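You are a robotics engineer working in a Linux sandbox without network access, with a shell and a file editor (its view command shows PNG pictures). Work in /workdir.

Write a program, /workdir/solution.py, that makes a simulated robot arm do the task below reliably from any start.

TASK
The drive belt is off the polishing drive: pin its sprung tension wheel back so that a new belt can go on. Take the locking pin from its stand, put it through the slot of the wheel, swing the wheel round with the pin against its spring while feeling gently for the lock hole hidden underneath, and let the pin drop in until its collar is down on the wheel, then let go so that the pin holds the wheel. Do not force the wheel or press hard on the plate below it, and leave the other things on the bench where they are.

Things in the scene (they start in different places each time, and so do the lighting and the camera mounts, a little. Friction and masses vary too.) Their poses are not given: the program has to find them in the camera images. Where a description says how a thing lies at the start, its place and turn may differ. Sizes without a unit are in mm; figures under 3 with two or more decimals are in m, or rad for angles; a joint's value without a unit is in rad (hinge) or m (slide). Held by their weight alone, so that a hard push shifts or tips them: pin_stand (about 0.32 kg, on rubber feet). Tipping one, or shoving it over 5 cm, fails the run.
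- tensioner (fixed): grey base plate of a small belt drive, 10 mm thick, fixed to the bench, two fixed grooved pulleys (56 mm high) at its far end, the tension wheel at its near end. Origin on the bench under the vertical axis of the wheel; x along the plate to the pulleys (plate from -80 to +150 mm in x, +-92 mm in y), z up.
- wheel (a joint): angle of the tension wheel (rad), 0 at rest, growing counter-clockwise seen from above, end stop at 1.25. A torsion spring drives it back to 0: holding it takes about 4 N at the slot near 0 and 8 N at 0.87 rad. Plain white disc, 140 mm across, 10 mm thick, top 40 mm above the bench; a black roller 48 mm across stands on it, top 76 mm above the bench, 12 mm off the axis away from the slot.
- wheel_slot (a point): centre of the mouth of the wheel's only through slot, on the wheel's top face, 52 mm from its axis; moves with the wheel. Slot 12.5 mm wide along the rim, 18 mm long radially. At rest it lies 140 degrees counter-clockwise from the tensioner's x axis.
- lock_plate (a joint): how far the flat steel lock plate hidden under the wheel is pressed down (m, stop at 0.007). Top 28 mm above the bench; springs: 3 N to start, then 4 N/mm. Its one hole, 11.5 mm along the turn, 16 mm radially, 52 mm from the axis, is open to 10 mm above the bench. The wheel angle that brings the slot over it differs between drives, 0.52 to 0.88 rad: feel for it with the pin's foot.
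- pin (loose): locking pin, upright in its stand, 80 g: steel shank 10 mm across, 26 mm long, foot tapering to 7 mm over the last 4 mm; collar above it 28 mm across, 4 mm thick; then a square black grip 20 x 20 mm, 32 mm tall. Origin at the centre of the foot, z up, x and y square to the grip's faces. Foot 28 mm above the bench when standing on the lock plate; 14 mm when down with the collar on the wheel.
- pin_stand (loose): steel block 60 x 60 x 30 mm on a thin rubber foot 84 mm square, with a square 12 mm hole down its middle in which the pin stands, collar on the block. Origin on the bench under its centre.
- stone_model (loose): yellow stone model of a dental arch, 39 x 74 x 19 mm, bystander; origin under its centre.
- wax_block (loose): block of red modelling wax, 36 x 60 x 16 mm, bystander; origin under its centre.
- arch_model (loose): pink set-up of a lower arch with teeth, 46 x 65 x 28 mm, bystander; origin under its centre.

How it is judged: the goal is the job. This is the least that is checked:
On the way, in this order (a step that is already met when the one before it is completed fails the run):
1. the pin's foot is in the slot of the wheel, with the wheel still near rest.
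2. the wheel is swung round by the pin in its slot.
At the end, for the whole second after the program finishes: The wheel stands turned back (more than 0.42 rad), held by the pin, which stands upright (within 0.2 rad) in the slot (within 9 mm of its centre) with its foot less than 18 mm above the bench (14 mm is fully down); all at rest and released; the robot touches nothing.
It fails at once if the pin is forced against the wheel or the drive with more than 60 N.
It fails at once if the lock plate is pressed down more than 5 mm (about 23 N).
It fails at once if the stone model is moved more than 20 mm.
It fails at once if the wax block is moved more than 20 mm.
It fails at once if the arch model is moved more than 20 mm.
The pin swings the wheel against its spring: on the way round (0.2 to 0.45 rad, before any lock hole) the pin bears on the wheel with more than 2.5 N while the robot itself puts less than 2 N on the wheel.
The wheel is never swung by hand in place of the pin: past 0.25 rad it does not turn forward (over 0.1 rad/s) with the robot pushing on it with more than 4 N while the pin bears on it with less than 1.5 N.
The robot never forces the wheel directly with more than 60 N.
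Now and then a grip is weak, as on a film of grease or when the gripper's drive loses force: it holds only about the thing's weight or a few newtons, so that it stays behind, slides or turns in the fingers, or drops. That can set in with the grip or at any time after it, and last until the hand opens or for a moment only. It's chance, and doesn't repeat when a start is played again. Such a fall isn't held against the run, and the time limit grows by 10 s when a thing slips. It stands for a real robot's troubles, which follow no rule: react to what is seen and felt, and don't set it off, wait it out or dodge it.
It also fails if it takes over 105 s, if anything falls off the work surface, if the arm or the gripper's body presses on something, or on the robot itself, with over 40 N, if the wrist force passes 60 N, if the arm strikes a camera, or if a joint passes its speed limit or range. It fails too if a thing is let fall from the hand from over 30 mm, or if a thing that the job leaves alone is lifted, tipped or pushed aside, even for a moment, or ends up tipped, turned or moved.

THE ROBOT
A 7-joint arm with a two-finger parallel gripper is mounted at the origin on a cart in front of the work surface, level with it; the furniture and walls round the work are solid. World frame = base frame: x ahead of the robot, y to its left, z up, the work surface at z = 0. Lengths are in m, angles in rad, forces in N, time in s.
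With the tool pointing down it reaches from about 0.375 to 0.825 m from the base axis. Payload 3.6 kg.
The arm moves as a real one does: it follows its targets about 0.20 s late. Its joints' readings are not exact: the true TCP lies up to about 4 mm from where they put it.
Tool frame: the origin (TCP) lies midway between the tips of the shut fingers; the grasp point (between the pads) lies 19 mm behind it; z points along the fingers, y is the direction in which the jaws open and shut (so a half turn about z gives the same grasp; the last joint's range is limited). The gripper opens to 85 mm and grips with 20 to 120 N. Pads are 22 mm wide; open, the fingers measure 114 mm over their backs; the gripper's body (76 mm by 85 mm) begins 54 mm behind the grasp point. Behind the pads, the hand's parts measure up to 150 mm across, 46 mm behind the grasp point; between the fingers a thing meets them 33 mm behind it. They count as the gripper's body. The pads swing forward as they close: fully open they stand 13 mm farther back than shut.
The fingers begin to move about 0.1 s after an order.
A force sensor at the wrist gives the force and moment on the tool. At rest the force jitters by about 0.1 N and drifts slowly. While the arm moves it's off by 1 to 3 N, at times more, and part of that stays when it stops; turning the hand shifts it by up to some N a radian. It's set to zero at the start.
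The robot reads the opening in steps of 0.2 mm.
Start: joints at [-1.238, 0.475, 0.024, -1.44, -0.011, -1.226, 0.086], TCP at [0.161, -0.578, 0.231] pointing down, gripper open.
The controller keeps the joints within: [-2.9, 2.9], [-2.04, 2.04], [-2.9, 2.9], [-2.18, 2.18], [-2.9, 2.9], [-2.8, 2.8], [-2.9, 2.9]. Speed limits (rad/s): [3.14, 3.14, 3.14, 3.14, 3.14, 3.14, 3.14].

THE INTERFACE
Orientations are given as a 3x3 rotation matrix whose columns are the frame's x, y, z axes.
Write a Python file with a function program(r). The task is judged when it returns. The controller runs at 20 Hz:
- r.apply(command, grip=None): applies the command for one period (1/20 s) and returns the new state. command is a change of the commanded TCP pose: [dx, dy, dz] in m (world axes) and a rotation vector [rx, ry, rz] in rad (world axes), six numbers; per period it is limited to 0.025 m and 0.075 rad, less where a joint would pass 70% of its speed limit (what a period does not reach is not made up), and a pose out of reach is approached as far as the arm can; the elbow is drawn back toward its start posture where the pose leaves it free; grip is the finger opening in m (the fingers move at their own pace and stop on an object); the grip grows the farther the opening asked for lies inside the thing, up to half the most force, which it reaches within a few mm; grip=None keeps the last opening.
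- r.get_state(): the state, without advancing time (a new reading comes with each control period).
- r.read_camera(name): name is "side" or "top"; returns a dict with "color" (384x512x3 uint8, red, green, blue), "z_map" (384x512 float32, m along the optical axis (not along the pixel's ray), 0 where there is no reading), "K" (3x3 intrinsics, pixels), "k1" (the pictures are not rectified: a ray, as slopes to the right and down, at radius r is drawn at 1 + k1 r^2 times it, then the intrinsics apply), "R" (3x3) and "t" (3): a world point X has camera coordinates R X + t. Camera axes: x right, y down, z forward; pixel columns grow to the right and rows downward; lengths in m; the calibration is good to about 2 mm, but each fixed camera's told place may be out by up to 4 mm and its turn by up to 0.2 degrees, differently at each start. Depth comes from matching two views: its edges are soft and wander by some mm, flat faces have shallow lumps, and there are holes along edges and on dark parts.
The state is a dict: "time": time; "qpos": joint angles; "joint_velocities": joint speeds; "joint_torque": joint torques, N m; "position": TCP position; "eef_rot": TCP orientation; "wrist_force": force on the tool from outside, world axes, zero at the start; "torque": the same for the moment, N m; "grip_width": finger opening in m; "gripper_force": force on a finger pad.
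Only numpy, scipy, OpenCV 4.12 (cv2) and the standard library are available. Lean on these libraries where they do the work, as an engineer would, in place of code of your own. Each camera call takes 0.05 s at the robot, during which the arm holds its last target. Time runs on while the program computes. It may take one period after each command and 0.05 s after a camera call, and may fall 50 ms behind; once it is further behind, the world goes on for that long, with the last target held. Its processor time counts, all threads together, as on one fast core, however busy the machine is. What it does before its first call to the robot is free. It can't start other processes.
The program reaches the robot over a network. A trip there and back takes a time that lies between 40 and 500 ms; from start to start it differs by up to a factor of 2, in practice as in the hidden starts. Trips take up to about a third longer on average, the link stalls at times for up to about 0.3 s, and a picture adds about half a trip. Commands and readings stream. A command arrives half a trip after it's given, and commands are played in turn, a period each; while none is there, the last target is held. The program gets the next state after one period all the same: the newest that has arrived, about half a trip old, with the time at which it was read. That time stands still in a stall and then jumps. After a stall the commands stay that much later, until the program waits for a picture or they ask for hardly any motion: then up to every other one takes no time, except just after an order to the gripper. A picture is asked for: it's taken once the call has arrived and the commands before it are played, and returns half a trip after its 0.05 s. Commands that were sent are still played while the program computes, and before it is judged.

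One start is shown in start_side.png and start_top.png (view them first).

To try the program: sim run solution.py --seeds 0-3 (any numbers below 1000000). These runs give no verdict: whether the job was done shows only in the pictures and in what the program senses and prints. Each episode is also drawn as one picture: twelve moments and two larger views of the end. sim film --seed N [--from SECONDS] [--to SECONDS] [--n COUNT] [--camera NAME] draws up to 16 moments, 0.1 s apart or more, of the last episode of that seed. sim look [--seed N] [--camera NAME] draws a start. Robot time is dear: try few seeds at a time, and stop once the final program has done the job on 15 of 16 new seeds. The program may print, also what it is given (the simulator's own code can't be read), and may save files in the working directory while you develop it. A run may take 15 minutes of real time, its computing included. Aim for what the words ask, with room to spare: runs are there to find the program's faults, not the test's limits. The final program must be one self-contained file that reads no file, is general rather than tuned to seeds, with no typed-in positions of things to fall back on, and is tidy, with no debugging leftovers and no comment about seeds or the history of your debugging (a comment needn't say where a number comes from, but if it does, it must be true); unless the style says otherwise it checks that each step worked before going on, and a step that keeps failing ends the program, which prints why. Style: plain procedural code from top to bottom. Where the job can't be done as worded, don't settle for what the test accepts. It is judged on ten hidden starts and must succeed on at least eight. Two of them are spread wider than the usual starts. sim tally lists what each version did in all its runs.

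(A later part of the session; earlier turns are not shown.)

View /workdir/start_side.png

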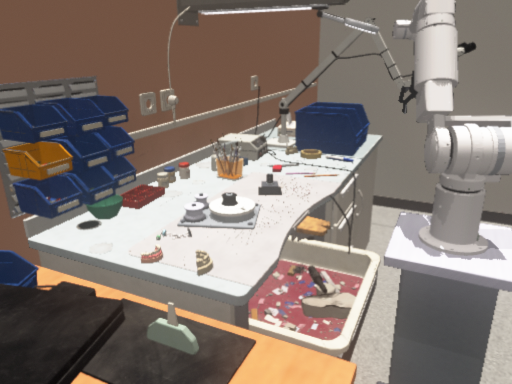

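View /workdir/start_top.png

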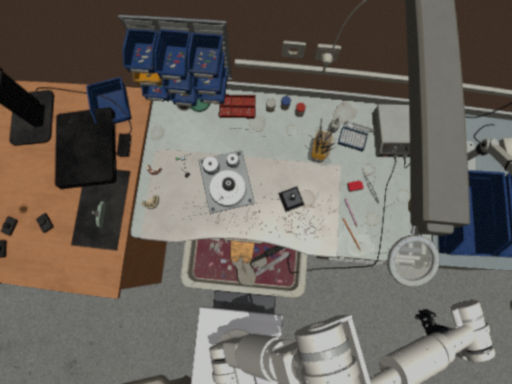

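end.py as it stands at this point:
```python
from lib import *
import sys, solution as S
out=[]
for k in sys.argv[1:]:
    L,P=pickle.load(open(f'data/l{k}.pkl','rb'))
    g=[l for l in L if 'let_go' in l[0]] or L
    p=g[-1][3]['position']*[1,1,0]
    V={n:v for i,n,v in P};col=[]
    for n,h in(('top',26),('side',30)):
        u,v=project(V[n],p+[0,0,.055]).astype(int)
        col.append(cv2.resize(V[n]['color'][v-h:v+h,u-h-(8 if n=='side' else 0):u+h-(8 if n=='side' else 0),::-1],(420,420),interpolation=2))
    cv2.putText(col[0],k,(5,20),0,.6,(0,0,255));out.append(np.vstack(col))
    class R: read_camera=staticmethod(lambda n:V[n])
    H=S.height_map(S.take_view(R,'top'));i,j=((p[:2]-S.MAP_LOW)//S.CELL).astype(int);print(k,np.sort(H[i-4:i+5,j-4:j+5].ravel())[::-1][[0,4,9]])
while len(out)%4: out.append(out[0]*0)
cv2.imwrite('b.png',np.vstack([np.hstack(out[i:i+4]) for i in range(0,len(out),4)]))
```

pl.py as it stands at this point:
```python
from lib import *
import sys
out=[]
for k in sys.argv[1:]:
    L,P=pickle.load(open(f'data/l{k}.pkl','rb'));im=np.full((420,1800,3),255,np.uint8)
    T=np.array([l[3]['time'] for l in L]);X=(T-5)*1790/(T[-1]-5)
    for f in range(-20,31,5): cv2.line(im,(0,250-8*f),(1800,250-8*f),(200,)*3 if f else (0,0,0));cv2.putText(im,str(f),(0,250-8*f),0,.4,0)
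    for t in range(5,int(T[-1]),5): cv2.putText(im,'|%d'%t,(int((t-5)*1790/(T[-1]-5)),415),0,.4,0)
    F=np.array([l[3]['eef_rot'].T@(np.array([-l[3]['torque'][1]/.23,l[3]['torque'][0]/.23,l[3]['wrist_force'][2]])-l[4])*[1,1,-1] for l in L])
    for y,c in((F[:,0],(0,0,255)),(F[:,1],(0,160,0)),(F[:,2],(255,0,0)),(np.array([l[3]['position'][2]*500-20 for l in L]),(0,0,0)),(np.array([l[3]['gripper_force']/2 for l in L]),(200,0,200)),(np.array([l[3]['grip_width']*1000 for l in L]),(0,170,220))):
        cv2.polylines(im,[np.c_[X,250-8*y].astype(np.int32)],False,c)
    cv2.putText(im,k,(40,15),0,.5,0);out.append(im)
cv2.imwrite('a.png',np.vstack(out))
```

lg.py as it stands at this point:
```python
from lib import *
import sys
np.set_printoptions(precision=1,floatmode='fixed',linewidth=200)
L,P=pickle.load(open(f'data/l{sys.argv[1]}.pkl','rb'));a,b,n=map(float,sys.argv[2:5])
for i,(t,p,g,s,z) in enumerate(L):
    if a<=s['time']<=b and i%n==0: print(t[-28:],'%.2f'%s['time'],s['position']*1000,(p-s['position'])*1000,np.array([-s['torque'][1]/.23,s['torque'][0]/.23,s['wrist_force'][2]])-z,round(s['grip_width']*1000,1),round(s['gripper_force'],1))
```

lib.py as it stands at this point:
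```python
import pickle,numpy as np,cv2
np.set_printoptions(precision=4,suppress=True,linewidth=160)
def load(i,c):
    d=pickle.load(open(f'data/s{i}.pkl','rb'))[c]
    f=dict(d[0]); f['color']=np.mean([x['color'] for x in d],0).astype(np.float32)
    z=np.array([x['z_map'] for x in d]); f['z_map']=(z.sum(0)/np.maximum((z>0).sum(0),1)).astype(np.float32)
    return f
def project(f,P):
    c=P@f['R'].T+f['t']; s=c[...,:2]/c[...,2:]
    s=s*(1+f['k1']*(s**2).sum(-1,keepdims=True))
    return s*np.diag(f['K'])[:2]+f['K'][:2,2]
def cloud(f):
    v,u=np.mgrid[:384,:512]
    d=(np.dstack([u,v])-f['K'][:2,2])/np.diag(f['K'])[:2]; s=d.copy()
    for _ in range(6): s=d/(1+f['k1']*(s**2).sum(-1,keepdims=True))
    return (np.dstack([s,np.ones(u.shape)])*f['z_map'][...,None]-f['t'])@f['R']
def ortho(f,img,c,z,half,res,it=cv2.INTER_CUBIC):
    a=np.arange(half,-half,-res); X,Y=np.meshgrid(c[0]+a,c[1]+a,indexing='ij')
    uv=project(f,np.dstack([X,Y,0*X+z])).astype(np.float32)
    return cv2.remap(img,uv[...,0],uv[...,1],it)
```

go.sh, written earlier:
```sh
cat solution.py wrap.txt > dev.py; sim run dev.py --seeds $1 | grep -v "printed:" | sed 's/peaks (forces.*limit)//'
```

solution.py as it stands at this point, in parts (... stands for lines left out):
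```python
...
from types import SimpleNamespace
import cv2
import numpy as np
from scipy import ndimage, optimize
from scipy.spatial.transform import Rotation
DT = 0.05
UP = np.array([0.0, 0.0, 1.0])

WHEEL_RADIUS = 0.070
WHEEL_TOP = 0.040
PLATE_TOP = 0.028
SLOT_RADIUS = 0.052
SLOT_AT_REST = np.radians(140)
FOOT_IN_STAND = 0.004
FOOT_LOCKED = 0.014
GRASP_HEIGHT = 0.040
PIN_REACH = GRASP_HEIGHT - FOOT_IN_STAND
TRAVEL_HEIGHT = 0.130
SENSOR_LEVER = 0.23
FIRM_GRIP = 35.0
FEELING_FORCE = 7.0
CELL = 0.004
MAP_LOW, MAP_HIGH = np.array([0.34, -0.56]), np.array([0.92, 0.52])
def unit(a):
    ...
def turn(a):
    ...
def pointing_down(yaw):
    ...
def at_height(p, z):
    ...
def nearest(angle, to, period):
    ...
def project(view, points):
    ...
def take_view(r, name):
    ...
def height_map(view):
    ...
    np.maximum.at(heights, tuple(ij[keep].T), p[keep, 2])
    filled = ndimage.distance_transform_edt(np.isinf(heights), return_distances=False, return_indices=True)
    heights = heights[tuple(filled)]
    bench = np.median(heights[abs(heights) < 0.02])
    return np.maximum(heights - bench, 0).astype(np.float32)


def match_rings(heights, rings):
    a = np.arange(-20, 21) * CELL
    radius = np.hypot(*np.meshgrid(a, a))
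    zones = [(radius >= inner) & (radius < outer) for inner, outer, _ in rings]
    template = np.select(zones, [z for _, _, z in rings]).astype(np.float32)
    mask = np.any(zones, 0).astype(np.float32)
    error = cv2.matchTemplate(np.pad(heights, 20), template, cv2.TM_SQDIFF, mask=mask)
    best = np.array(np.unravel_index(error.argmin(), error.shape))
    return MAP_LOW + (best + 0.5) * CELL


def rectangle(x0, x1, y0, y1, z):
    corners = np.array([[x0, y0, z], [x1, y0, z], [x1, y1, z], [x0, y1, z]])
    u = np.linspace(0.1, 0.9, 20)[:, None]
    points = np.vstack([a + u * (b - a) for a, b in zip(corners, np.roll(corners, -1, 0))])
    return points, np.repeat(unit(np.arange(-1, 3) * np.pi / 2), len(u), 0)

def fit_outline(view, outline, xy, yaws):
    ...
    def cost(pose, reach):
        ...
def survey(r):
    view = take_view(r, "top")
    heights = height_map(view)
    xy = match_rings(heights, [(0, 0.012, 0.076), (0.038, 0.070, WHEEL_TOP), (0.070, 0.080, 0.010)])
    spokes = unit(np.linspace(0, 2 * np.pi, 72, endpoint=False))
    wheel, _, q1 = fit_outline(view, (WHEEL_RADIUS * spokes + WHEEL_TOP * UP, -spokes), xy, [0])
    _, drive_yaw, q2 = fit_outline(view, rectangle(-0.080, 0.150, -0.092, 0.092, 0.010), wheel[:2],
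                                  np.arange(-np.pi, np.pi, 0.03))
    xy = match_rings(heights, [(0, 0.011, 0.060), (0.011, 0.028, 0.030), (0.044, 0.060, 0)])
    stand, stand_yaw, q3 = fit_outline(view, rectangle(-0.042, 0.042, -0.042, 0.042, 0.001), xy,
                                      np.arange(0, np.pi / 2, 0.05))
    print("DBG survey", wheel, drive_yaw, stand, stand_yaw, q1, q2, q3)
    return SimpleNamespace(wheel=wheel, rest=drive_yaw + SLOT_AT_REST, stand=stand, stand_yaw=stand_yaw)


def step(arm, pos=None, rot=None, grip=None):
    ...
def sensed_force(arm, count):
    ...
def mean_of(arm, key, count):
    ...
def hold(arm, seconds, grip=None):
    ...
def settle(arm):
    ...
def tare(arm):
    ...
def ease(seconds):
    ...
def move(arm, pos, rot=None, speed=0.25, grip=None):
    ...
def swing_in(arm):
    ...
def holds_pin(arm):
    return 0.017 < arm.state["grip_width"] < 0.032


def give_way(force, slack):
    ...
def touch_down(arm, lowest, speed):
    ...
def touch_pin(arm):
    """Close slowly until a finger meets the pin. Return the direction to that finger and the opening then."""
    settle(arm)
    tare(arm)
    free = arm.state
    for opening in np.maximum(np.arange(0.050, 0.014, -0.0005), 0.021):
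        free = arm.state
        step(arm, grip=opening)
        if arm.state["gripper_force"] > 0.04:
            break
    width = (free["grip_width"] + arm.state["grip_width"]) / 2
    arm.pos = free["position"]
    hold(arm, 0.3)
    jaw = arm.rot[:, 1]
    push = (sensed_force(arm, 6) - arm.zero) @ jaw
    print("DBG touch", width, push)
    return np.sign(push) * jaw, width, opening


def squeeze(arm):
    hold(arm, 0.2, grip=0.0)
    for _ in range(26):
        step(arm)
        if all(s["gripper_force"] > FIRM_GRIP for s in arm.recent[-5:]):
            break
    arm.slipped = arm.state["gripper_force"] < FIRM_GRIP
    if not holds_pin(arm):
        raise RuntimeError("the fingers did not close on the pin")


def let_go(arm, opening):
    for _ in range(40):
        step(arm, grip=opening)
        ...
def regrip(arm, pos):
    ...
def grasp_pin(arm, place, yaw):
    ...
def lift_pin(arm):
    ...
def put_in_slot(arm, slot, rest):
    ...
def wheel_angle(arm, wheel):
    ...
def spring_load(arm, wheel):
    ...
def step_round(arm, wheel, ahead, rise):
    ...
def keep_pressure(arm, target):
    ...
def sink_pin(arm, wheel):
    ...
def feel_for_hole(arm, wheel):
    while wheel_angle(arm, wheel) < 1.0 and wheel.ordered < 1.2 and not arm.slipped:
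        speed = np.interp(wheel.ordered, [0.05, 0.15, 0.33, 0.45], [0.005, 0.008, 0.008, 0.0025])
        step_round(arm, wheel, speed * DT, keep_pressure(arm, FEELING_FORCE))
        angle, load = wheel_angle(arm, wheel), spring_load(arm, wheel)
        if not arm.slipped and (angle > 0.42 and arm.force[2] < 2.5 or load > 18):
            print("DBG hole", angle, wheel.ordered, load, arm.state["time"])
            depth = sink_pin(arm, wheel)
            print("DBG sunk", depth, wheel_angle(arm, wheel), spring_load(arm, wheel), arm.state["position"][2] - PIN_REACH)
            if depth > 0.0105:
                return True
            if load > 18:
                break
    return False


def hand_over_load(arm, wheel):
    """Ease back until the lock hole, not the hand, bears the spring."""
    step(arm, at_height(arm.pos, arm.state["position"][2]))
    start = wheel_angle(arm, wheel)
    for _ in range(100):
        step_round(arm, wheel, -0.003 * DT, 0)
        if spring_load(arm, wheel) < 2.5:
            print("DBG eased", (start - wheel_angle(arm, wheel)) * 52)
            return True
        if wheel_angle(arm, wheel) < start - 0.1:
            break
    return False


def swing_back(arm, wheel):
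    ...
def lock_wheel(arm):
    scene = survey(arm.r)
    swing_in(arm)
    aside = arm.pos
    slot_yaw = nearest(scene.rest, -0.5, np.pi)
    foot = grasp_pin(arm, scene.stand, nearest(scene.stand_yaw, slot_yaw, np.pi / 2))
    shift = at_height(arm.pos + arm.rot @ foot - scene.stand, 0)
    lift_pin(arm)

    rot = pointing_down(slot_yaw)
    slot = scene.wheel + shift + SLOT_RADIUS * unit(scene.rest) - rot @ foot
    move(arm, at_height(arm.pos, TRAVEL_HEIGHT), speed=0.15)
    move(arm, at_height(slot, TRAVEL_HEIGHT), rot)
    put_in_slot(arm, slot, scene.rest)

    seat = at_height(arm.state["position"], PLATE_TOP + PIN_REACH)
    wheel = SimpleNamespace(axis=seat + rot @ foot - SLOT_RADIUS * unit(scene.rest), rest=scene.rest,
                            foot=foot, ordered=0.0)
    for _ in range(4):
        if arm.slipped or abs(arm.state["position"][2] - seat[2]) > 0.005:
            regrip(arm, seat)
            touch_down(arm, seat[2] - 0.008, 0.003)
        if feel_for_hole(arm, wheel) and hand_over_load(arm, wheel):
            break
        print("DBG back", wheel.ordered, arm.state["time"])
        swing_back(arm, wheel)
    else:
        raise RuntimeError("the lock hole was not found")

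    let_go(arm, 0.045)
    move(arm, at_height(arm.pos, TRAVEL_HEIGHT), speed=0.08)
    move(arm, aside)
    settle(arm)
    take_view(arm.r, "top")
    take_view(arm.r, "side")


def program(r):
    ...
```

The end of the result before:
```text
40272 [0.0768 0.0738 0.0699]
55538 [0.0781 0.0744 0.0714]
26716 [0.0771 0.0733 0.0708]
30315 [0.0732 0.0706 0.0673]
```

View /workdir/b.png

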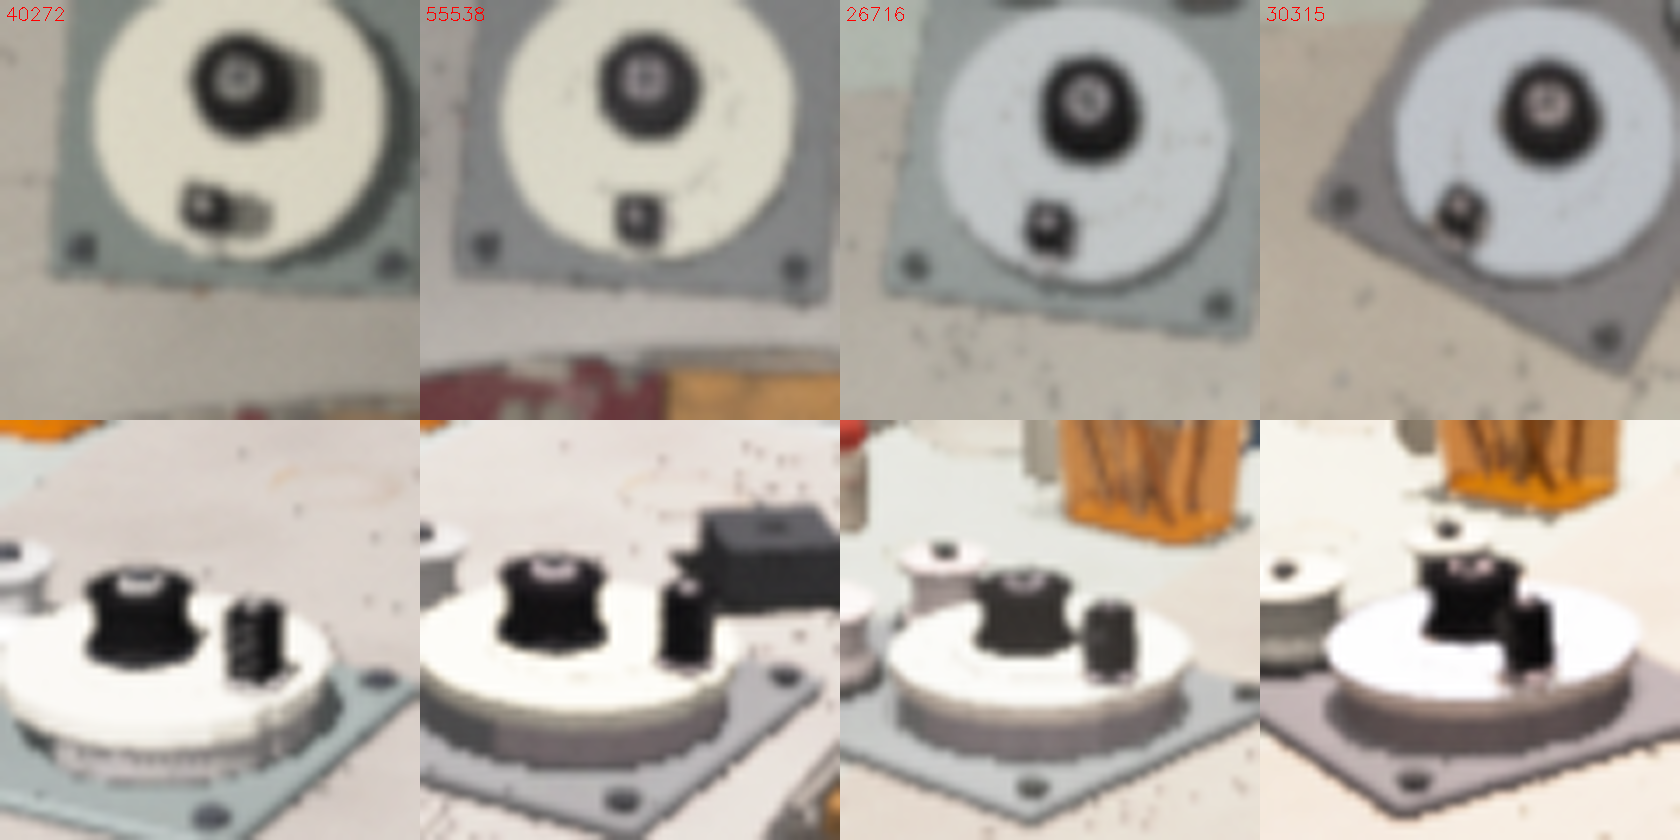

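```bash
cd /workdir; python3 - <<'E'
s=open('solution.py').read()
def rep(a,b):
    global s
    assert s.count(a)==1,a
    s=s.replace(a,b)
def func(name,new):
    global s
    a=s.index('def '+name+'(');b=s.find('\n\n\ndef ',a)
    s=s[:a]+new.strip('\n')+(s[b:] if b>0 else '\n')
func('match_rings','''
def match_rings(heights, rings):
    """The few places whose surroundings best fit a list of (inner radius, outer radius, height)."""
    a = np.arange(-20, 21) * CELL
    radius = np.hypot(*np.meshgrid(a, a))
    zones = [(radius >= inner) & (radius < outer) for inner, outer, _ in rings]
    template = np.select(zones, [z for _, _, z in rings]).astype(np.float32)
    mask = np.any(zones, 0).astype(np.float32)
    error = cv2.matchTemplate(np.pad(heights, 20), template, cv2.TM_SQDIFF, mask=mask) / mask.sum()
    good = (error == ndimage.minimum_filter(error, 25)) & (error < min(2 * error.min(), 0.015 ** 2))
    return MAP_LOW + (np.argwhere(good) + 0.5) * CELL
''')
func('survey','''
def heights_at(heights, points):
    ij = (points[..., :2] - MAP_LOW) / CELL - 0.5
    return ndimage.map_coordinates(heights, [ij[..., 0], ij[..., 1]], order=1)


def survey(r):
    """Find the wheel, the way its slot points, and the pin's stand: roughly by height, then by outline."""
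    spokes = unit(np.linspace(0, 2 * np.pi, 72, endpoint=False))
    rim = WHEEL_RADIUS * spokes + WHEEL_TOP * UP, -spokes
    base_plate = rectangle(-0.080, 0.150, -0.092, 0.092, 0.010)
    rubber_foot = rectangle(-0.042, 0.042, -0.042, 0.042, 0.001)
    for _ in range(3):
        view = take_view(r, "top")
        heights = height_map(view)
        wheels = [fit_outline(view, rim, xy, [0]) for xy in
                  match_rings(heights, [(0, 0.012, 0.076), (0.038, 0.070, WHEEL_TOP), (0.070, 0.080, 0.010)])]
        stands = [fit_outline(view, rubber_foot, xy, np.arange(0, np.pi / 2, 0.05)) for xy in
                  match_rings(heights, [(0, 0.011, 0.060), (0.011, 0.028, 0.030), (0.044, 0.060, 0)])]
        if not wheels or not stands:
            continue
        wheel, _, wheel_contrast = max(wheels, key=lambda fit: fit[2])
        stand, stand_yaw, stand_contrast = max(stands, key=lambda fit: fit[2])
        if min(wheel_contrast, stand_contrast) < 0.5:
            continue
        ring = wheel + 0.120 * spokes
        pulleys = (heights_at(heights, ring) > 0.040) & (np.linalg.norm(ring - stand, axis=1) > 0.05)
        x, y, _ = spokes[pulleys].sum(0)
        _, drive_yaw, _ = fit_outline(view, base_plate, wheel[:2], np.arctan2(y, x) + np.arange(-0.3, 0.3, 0.02))
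        print("DBG survey", wheel, drive_yaw, np.arctan2(y, x) - drive_yaw, stand, stand_yaw, wheel_contrast, stand_contrast, len(wheels), len(stands))
        return SimpleNamespace(wheel=wheel, rest=drive_yaw + SLOT_AT_REST, stand=stand, stand_yaw=stand_yaw)
    raise RuntimeError("the drive or the pin's stand was not found in the top picture")
''')
rep('return 0.017 < arm.state["grip_width"] < 0.032','return arm.state["grip_width"] > 0.016')
func('squeeze','''
def squeeze(arm):
    for opening in np.arange(arm.state["grip_width"] - 0.003, 0.012, -0.001):
        step(arm, grip=opening)
    hold(arm, 0.5, grip=0.0)
    arm.slipped = arm.state["gripper_force"] < FIRM_GRIP
    if not holds_pin(arm):
        raise RuntimeError("the fingers did not close on the pin")
''')
rep('''    while wheel_angle(arm, wheel) < 1.0 and''','''    # The joints stick after a descent; a slightly higher target keeps them from sagging as they start again.
    step(arm, arm.pos + 0.0015 * UP)
    while wheel_angle(arm, wheel) < 1.0 and''')
rep('arm.force[2] < 2.5 or','arm.force[2] < 3.5 or')
rep('spring_load(arm, wheel) < 2.5','spring_load(arm, wheel) < 1.5')
rep('np.arange(0.050, 0.014, -0.0005)','np.arange(0.050, 0.016, -0.0004)')
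rep('''    take_view(arm.r, "top")
    take_view(arm.r, "side")
''','''    tops = ndimage.maximum_filter(height_map(take_view(arm.r, "top")), 7)
    top = heights_at(tops, locked[None])[0]
    print("DBG top", top)
    if abs(top - FOOT_LOCKED - PIN_LENGTH) > 0.012:
        raise RuntimeError("the camera does not show the pin standing in the lock hole")
''')
rep('''    let_go(arm, 0.045)
''','''    locked = scene.wheel + SLOT_RADIUS * unit(scene.rest + wheel_angle(arm, wheel))
    let_go(arm, 0.045)
''')
rep('FOOT_IN_STAND = ','PIN_LENGTH = 0.062\nFOOT_IN_STAND = ')
open('solution.py','w').write(s)
w=open('wrap.txt').read()
w=w.replace("    finally:\n","    finally:\n        W().read_camera('top');W().read_camera('side')\n")
open('wrap.txt','w').write(w)
E
bash go.sh 6-13 | grep -v drawn| tee o.txt;  python3 end.py $(awk '/ log /{print $2}' o.txt)
```

View /workdir/b.png

```text
seed 6: ran (62.61 s, 0.06 s of it while the program computed)
  : {'wrist_N': 16.61, 'joint_speed': 0.37}
    DBG survey [0.6791 0.0896 0.    ] 0.0594 0.1093 [0.4805 0.3673 0.    ] 1.4955 0.9053 1.387 1 1
    DBG touch 0.0335 0.5051
    DBG touch 0.0302 0.0695
    DBG grasp 0.0261 0.0237 58.5361 [ 4.7101 -1.9775 40.2169] 17.3917
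    DBG down 0 0 [ 0.0057 -0.48   -1.2485] 3.4001 1.0243 [-2.451  -0.5416  8.9658] 30.3333
    DBG hole 0.7933 1.0482 7.5218 46.6333
    DBG sunk 0.0127 0.8466 9.0515 0.0143
    DBG eased 2.341
    DBG top 0.0740239
    Done: the pin holds the wheel.
    weak []
    log 37584
seed 7: ran (59.66 s, 0.05 s of it while the program computed)
  : {'wrist_N': 15.2, 'joint_speed': 0.38}
    DBG survey [0.6887 0.0546 0.    ] -0.1974 0.145 [ 0.6295 -0.2229  0.    ] 0.0258 1.156 1.4529 1 1
    DBG touch 0.0319 0.3217
    DBG touch 0.0267 0.3593
    DBG grasp 0.0237 0.0215 58.508 [-2.2455 -4.5213 40.2323] 17.8583
    DBG down 0 0 [ 0.3863  0.2789 -1.2547] 2.402 0.9442 [1.4614 1.6927 8.0685] 30.4167
    DBG hole 0.7787 0.9377 6.3329 44.4083
    DBG sunk 0.0123 0.8263 7.975 0.0141
    DBG eased 2.3193
    DBG top 0.074965134
    Done: the pin holds the wheel.
    weak []
    log 10747
seed 8: ran (58.39 s, 0.06 s of it while the program computed)
  : {'wrist_N': 18.84, 'joint_speed': 0.37}
    DBG survey [ 0.6698 -0.0164  0.    ] 0.4279 0.0898 [0.4622 0.3321 0.    ] 1.4665 1.2474 1.6645 1 1
    DBG touch 0.035 0.4538
    DBG touch 0.0291 0.185
    DBG grasp 0.0254 0.023 58.4988 [ 5.2993 -1.9995 40.2007] 18.4417
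    DBG down 0 0 [ 0.0288 -0.0135 -1.6906] 3.7952 1.269 [-0.1912  0.2603  9.3937] 31.95
    DBG hole 0.6104 0.8367 5.7888 43.8333
    DBG sunk 0.0124 0.6643 8.1462 0.0143
    DBG eased 2.1474
    DBG top 0.080107175
    Done: the pin holds the wheel.
    weak []
    log 41782
seed 9: ran (60.7 s, 0.06 s of it while the program computed)
  : {'wrist_N': 24.31, 'joint_speed': 0.42}
    DBG survey [ 0.5527 -0.0156  0.    ] 0.2719 0.0107 [0.557  0.3085 0.    ] 0.5375 1.2426 1.552 1 1
    DBG touch 0.028 0.2634
    DBG touch 0.032 0.3373
    DBG grasp 0.0217 0.0199 58.7797 [-3.8347 -4.6972 40.2222] 19.0
    DBG down 0 0 [ 0.0771 -0.013  -2.0524] 3.0377 1.1429 [-1.2512  0.2472  9.1813] 32.0
    DBG hole 0.7848 0.9785 5.7336 46.8333
    DBG sunk 0.0127 0.84 7.6668 0.0137
    DBG eased 2.2477
    DBG top 0.07735922
    Done: the pin holds the wheel.
    weak []
    log 14416
seed 10: ran (56.77 s, 0.05 s of it while the program computed)
  : {'wrist_N': 14.89, 'joint_speed': 0.37}
    DBG survey [0.6175 0.1272 0.    ] -0.1087 0.1028 [0.4983 0.3717 0.    ] 1.1386 1.3093 1.3052 1 1
    DBG touch 0.0318 0.2478
    DBG touch 0.0286 0.3619
    DBG grasp 0.0219 0.0201 58.5643 [ 1.5675 -5.2807 40.228 ] 18.9
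    DBG down 0 0 [ 0.5753  0.6567 -1.4922] 2.468 0.7887 [-0.2467  0.1923  8.4062] 31.15
    DBG hole 0.6152 0.803 6.1736 42.35
    DBG sunk 0.0124 0.6598 6.1276 0.014
    DBG eased 1.9085
    DBG top 0.07746748
    Done: the pin holds the wheel.
    weak []
    log 6901
seed 11: ran (52.55 s)
  : {'wrist_N': 15.58, 'joint_speed': 0.39}
    DBG survey [ 0.6015 -0.0398  0.    ] -0.1684 0.0639 [ 0.6452 -0.2675  0.    ] 1.3301 1.3544 1.3006 1 1
    DBG touch 0.0414 -0.6229
    DBG touch 0.027 -0.0176
    DBG grasp 0.025 0.0239 58.7491 [ 8.7289 -0.918  40.255 ] 17.6417
    DBG down 0 0 [ 0.2903 -0.0259 -1.5427] 1.9303 0.7263 [-1.3418  0.2885  8.0487] 30.0583
    DBG hole 0.5631 0.6732 5.4692 38.5417
    DBG sunk 0.0124 0.6123 5.6074 0.0138
    DBG eased 1.9109
    DBG top 0.08163779
    Done: the pin holds the wheel.
    weak []
    log 95904
seed 12: ran (54.03 s, 0.07 s of it while the program computed)
  : {'wrist_N': 15.41, 'joint_speed': 0.38}
    DBG survey [0.6302 0.1126 0.    ] -0.0609 0.0436 [ 0.5755 -0.2548  0.    ] 1.4559 1.1334 1.5945 1 1
    DBG touch 0.027 -0.4578
    DBG touch 0.033 0.246
    DBG grasp 0.0217 0.0199 58.8249 [ 0.9113 -5.4171 40.2211] 19.9667
    DBG down 0 0 [ 0.0606 -0.062  -1.4542] 3.1877 0.9155 [-0.379   0.6734  8.776 ] 33.1167
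    DBG hole 0.5168 0.5915 5.2391 39.9167
    DBG sunk 0.0123 0.534 5.1034 0.014
    DBG eased 0.3779
    DBG top 0.073401324
    Done: the pin holds the wheel.
    weak []
    log 86306
seed 13: ran (50.55 s, 0.06 s of it while the program computed)
  : {'wrist_N': 12.53, 'joint_speed': 0.37}
    DBG survey [0.6773 0.0529 0.    ] -0.5939 0.1289 [ 0.5679 -0.2197  0.    ] 0.0325 1.3083 1.392 1 1
    DBG touch 0.0304 0.3959
    DBG touch 0.0264 0.2392
    DBG grasp 0.0219 0.0201 56.3519 [-3.0821 -3.7613 40.1997] 17.1917
    DBG down 0 0 [ 3.1935  0.0568 -1.1069] 1.2401 0.5605 [-1.1404 -0.0818  7.2596] 29.3917
    DBG hole 0.499 0.5963 6.2825 36.2917
    DBG sunk 0.0123 0.5128 3.594 0.0141
    DBG eased 0.1535
    DBG top 0.07466677
    Done: the pin holds the wheel.
    weak []
    log 66279
8 run
37584 [0.0702 0.0691 0.0641]
10747 [0.0788 0.0738 0.0689]
41782 [0.0797 0.0744 0.0734]
14416 [0.0826 0.0826 0.0752]
6901 [0.08   0.0788 0.0751]
95904 [0.0792 0.0771 0.0718]
86306 [0.076  0.0692 0.067 ]
66279 [0.0742 0.0712 0.0671]
```

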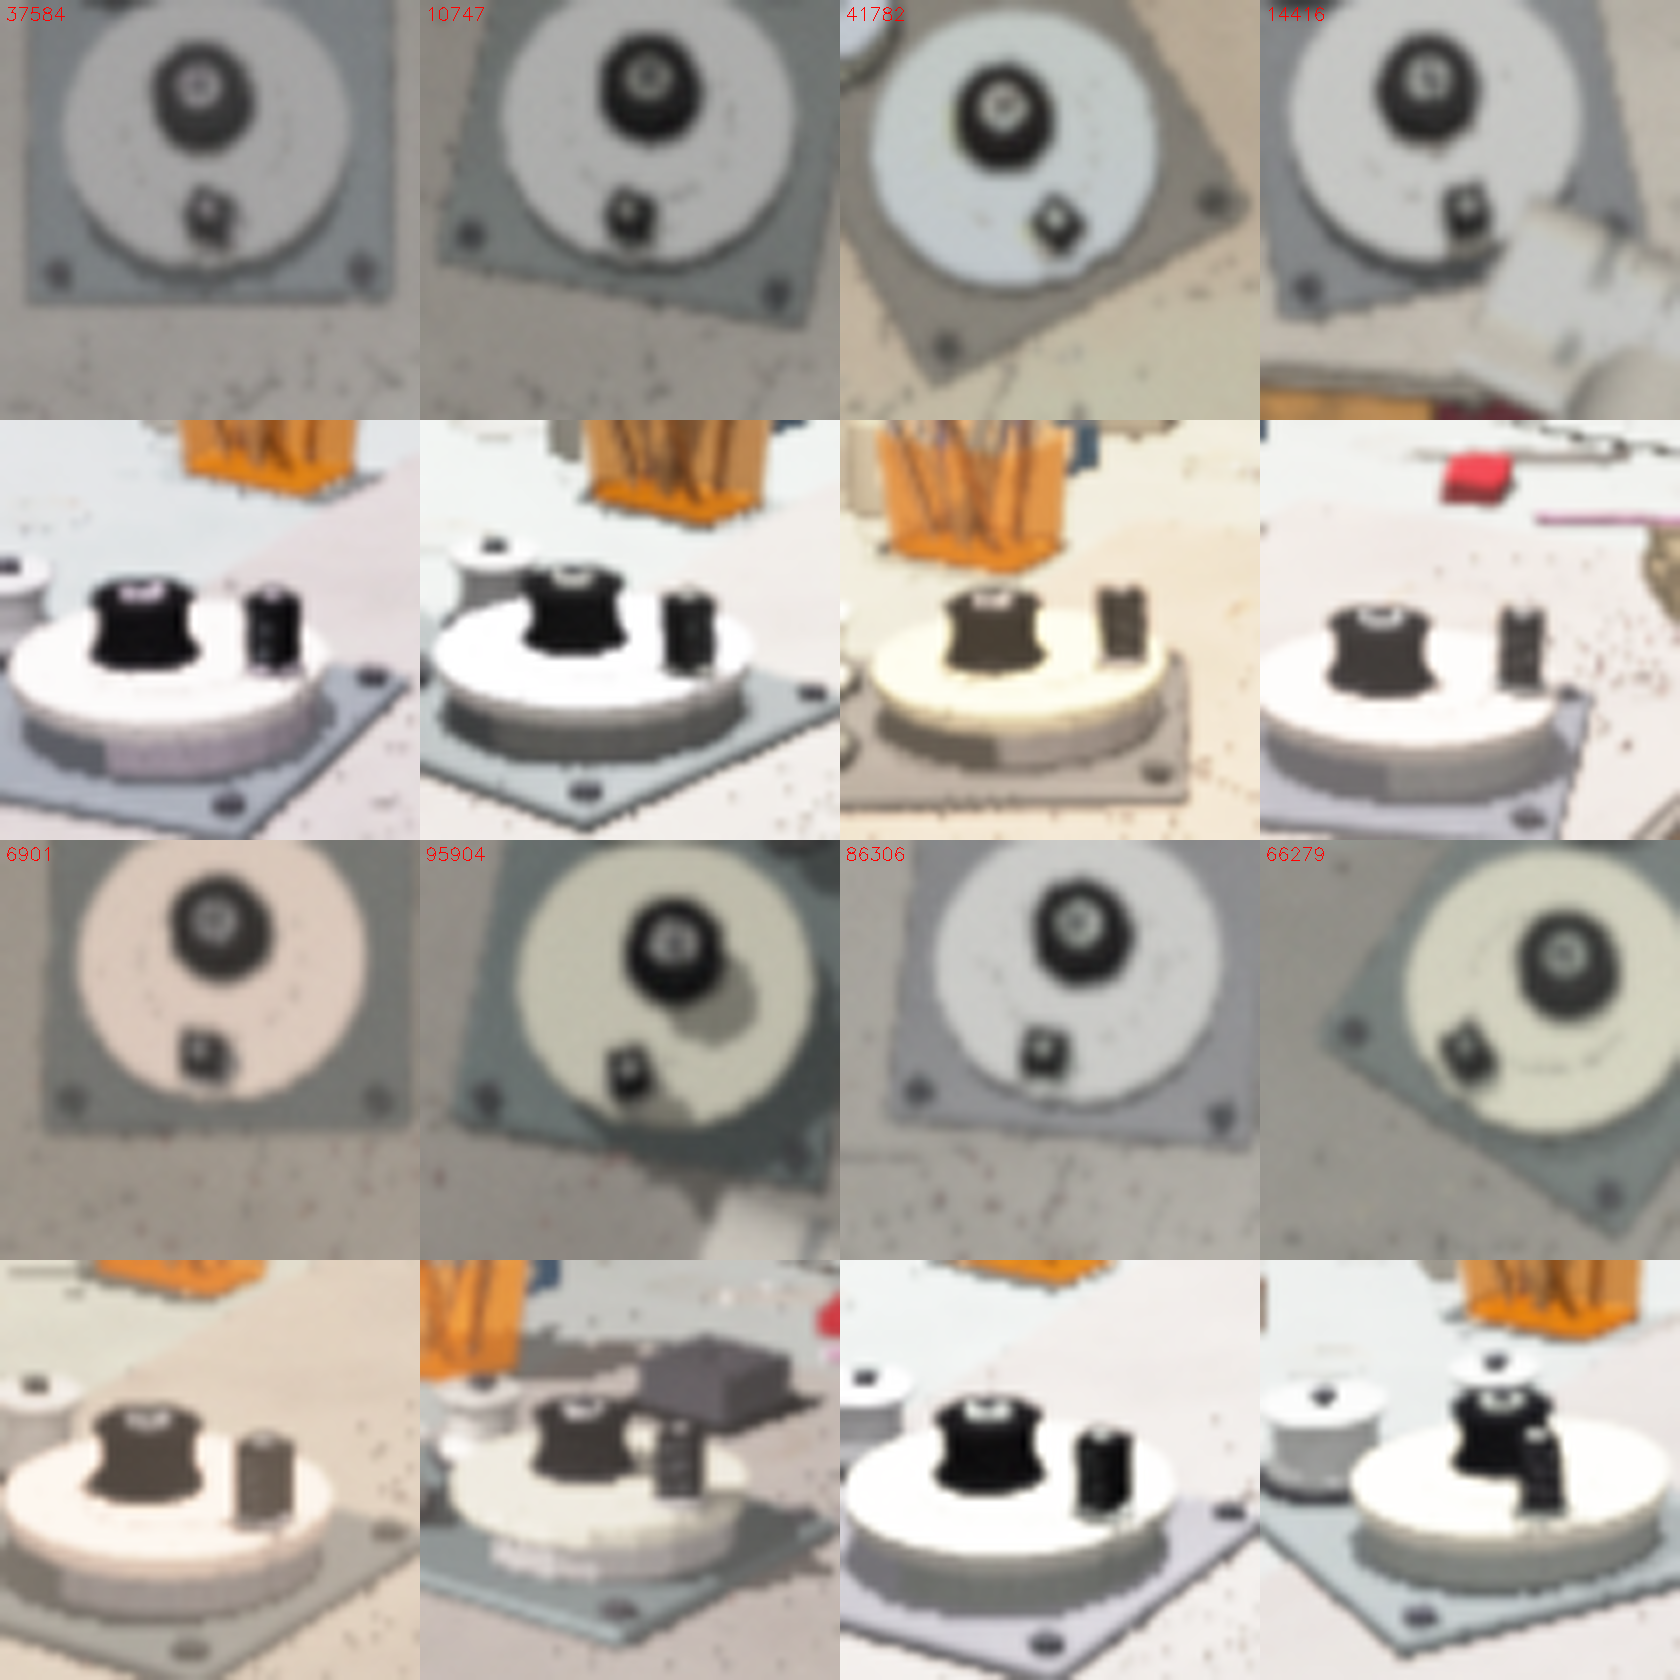

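```bash
cd /workdir; python3 pl.py 37584 14416 95904 66279; python3 lg.py 66279 41 45.5 3; sim film --seed 13 --from 41 --to 48 --n 4 --camera side
```

View /workdir/a.png

```text
for_hole/sink_pin/step_round 41.14 [640.9  85.0  52.4] [-3.5 -2.5 -3.3] [3.5 3.3 1.3] 20.1 56.8
for_hole/sink_pin/step_round 41.29 [640.9  84.9  52.0] [-3.5 -2.4 -3.3] [3.5 3.3 1.3] 20.1 56.8
for_hole/sink_pin/step_round 41.44 [640.9  85.0  51.5] [-3.5 -2.5 -3.3] [3.5 3.3 1.3] 20.1 56.8
for_hole/sink_pin/step_round 41.59 [640.9  85.0  51.0] [-3.5 -2.5 -3.3] [3.5 3.3 1.1] 20.1 56.8
for_hole/sink_pin/step_round 41.73 [640.9  85.0  50.6] [-3.5 -2.5 -3.3] [3.4 3.3 1.3] 20.1 56.8
for_hole/sink_pin/step_round 41.89 [640.9  85.0  50.3] [-3.5 -2.5 -3.4] [3.2 3.3 2.6] 20.1 56.9
for_hole/sink_pin/step_round 42.04 [641.0  85.0  50.1] [-3.6 -2.5 -3.7] [2.5 3.4 5.3] 20.1 57.3
for_hole/sink_pin/step_round 42.19 [641.1  85.0  50.1] [-3.7 -2.6 -4.1] [1.7 3.4 7.9] 20.1 57.6
el/hand_over_load/step_round 42.34 [641.2  85.0  50.0] [-3.7 -2.4  0.1] [ 1.0  3.5 10.6] 20.1 57.9
el/hand_over_load/step_round 42.49 [641.2  85.0  50.0] [-3.5 -2.1  0.1] [ 0.4  3.5 12.2] 20.1 58.1
el/hand_over_load/step_round 42.63 [641.1  85.0  50.0] [-3.1 -1.7  0.1] [ 2.6  3.6 10.3] 20.1 57.7
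el/hand_over_load/step_round 42.79 [640.8  84.8  50.1] [-2.4 -1.2 -0.0] [5.1 3.2 7.7] 20.1 57.1
el/hand_over_load/step_round 42.94 [640.5  84.9  50.2] [-1.9 -0.9 -0.1] [5.3 2.9 2.5] 20.1 56.7
el/hand_over_load/step_round 43.09 [640.1  85.3  50.3] [-1.2 -1.1 -0.2] [ 4.6  3.0 -0.7] 20.1 56.5
el/hand_over_load/step_round 43.24 [640.1  85.7  50.4] [-0.9 -1.1 -0.3] [ 4.1  2.8 -0.3] 20.1 56.5
el/hand_over_load/step_round 43.39 [640.2  85.7  50.4] [-0.7 -0.8 -0.3] [ 3.5  2.3 -0.2] 20.1 56.6
el/hand_over_load/step_round 43.54 [640.2  85.6  50.4] [-0.4 -0.4 -0.3] [3.7 2.4 0.1] 20.1 56.6
el/hand_over_load/step_round 43.69 [640.3  85.6  50.4] [-0.1 -0.0 -0.3] [3.6 2.4 0.2] 20.1 56.6
el/hand_over_load/step_round 43.83 [640.3  85.6  50.4] [ 0.2  0.3 -0.3] [3.7 2.4 0.7] 20.1 56.6
el/hand_over_load/step_round 43.99 [640.3  85.7  50.3] [ 0.5  0.5 -0.2] [3.5 2.3 0.8] 20.1 56.7
el/hand_over_load/step_round 44.14 [640.3  85.7  50.1] [ 0.8  0.9 -0.0] [3.0 2.0 1.7] 20.1 56.7
el/hand_over_load/step_round 44.29 [640.4  85.7  50.1] [ 1.0  1.1 -0.0] [2.2 1.5 2.3] 20.1 56.7
el/hand_over_load/step_round 44.44 [640.6  85.8  50.1] [ 1.2  1.4 -0.0] [1.1 0.7 2.8] 20.1 56.8
lock_wheel/let_go 44.59 [640.7  85.8  50.1] [1.2 1.5 0.0] [-0.1 -0.3  3.9] 20.1 56.7
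lock_wheel/let_go 44.74 [640.7  85.8  50.1] [1.2 1.4 0.0] [-0.1 -0.3  3.7] 20.1 56.7
lock_wheel/let_go 44.88 [641.2  86.1  49.5] [0.7 1.2 0.6] [ 0.0 -0.1  0.3] 34.6 0.0
lock_wheel/move 45.04 [641.5  86.3  49.6] [0.4 1.0 2.4] [-0.0 -0.0  0.3] 45.1 0.0
lock_wheel/move 45.19 [641.5  86.6  49.6] [ 0.4  0.7 12.2] [-0.0 -0.0  0.5] 45.1 0.0
lock_wheel/move 45.34 [641.6  87.3  49.8] [ 0.3 -0.0 28.0] [ 0.0 -0.0 -0.1] 45.1 0.0
lock_wheel/move 45.49 [640.8  87.7  55.0] [ 1.1 -0.4 41.3] [ 0.0 -0.1  0.1] 45.1 0.0
picture: /workdir/pics/part_0_13.png
```

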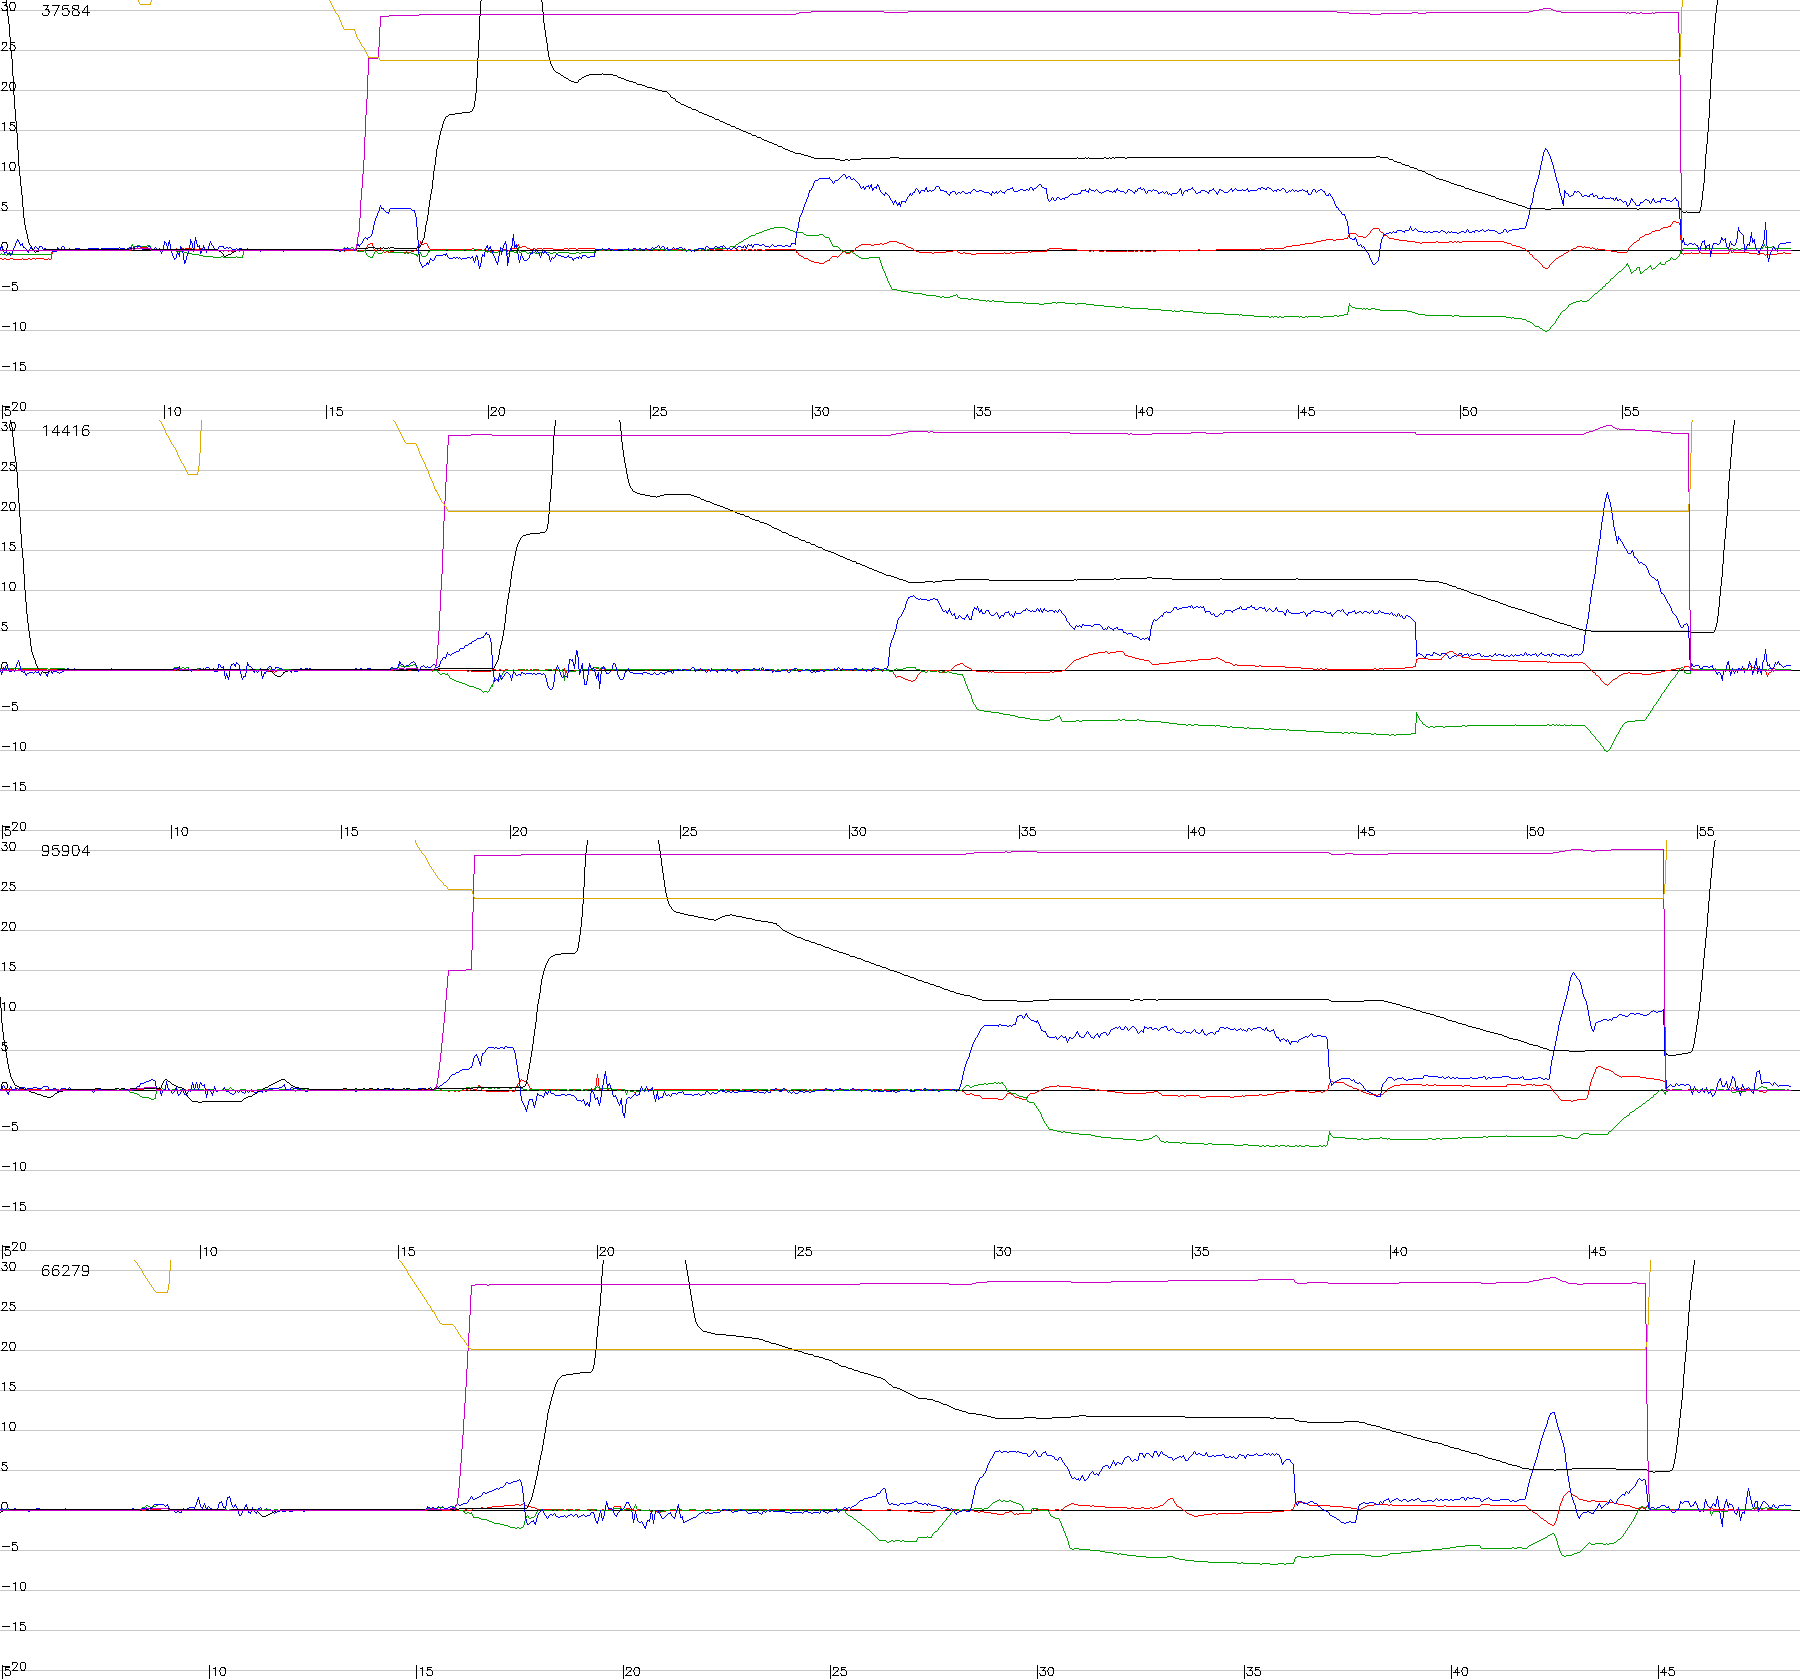

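```bash
cd /workdir; cat > tilt.py <<'E'
from lib import *
import sys,io,contextlib, solution as S
from scipy import ndimage
for k in sys.argv[1:]:
    L,P=pickle.load(open(f'data/l{k}.pkl','rb'))
    class R: read_camera=staticmethod(lambda n:P[0][2])
    with contextlib.redirect_stdout(io.StringIO()): sc=S.survey(R)
    p0=[l for l in L if 'put_in_slot' in l[0]][-1][3]['position'];p1=[l for l in L if 'hand_over' in l[0]][-1][3]['position']
    e=S.at_height(sc.wheel+.052*S.unit(sc.rest)+p1-p0,.077);o=S.at_height(e-sc.wheel,0);o/=np.linalg.norm(o);t=np.cross(S.UP,o)
    V={n:v for i,n,v in P};v=V['top'];g=ndimage.gaussian_laplace(v['color'].mean(2),.7)
    d=np.mgrid[-7:7.1:.25,-7:7.1:.25].reshape(2,-1).T;d=d[np.hypot(*d.T)<7]-[0,2]
    uv=project(v,e+d@np.array([o,t])/1000);G=v['color'].mean(2)
    I=ndimage.map_coordinates(G,uv.T[::-1],order=3)
    ring=np.max([ndimage.map_coordinates(G,(uv+1.6*S.unit(a)[:2]).T[::-1],order=3) for a in np.arange(8)*np.pi/4],0)
    b=d[(I-ring).argmax()]
    v=V['side'];G=v['color'].mean(2);c=-v['R'].T@v['t'];w=np.cross(e-c,S.UP);w/=np.linalg.norm(w);xs=np.arange(-.03,.03,.00025);E=[]
    zs=np.arange(.050,.069,.002)
    for z in zs:
        I=ndimage.map_coordinates(G,project(v,S.at_height(e,z)+xs[:,None]*w).T[::-1],order=3);D=np.gradient(I);E.append(xs[D.argmax()])
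    print(k,'top dot offset radial,tangential mm',b,'-> rad %.2f'%(np.hypot(*b)/45),'side edge slope %.2f'%np.polyfit(zs,E,1)[0],'tangent share %.2f'%(w@t))
E
python3 tilt.py $(awk '/ log /{print $2}' o.txt) 40272 55538 26716 30315
```

```text
37584 top dot offset radial,tangential mm [ 0.75 -0.5 ] -> rad 0.02 side edge slope 0.03 tangent share 0.38
10747 top dot offset radial,tangential mm [ 3.5 -1.5] -> rad 0.08 side edge slope -1.20 tangent share 0.61
41782 top dot offset radial,tangential mm [ 0.25 -0.5 ] -> rad 0.01 side edge slope 0.03 tangent share 0.11
14416 top dot offset radial,tangential mm [ 1.5  -0.25] -> rad 0.03 side edge slope 0.12 tangent share 0.00
6901 top dot offset radial,tangential mm [ 1.75 -1.5 ] -> rad 0.05 side edge slope -2.62 tangent share 0.61
95904 top dot offset radial,tangential mm [ 2.75 -0.5 ] -> rad 0.06 side edge slope 0.03 tangent share 0.67
86306 top dot offset radial,tangential mm [2.   0.25] -> rad 0.04 side edge slope -1.55 tangent share 0.66
66279 top dot offset radial,tangential mm [ 1.5 -0.5] -> rad 0.04 side edge slope -0.01 tangent share 0.96
40272 top dot offset radial,tangential mm [ 0.5  -1.75] -> rad 0.04 side edge slope -0.89 tangent share 0.62
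55538 top dot offset radial,tangential mm [ 2.5  -1.75] -> rad 0.07 side edge slope -0.05 tangent share 0.39
26716 top dot offset radial,tangential mm [ 1.75 -0.25] -> rad 0.04 side edge slope -0.11 tangent share 0.77
30315 top dot offset radial,tangential mm [ 1.5 -1.5] -> rad 0.05 side edge slope 0.01 tangent share 0.92
```

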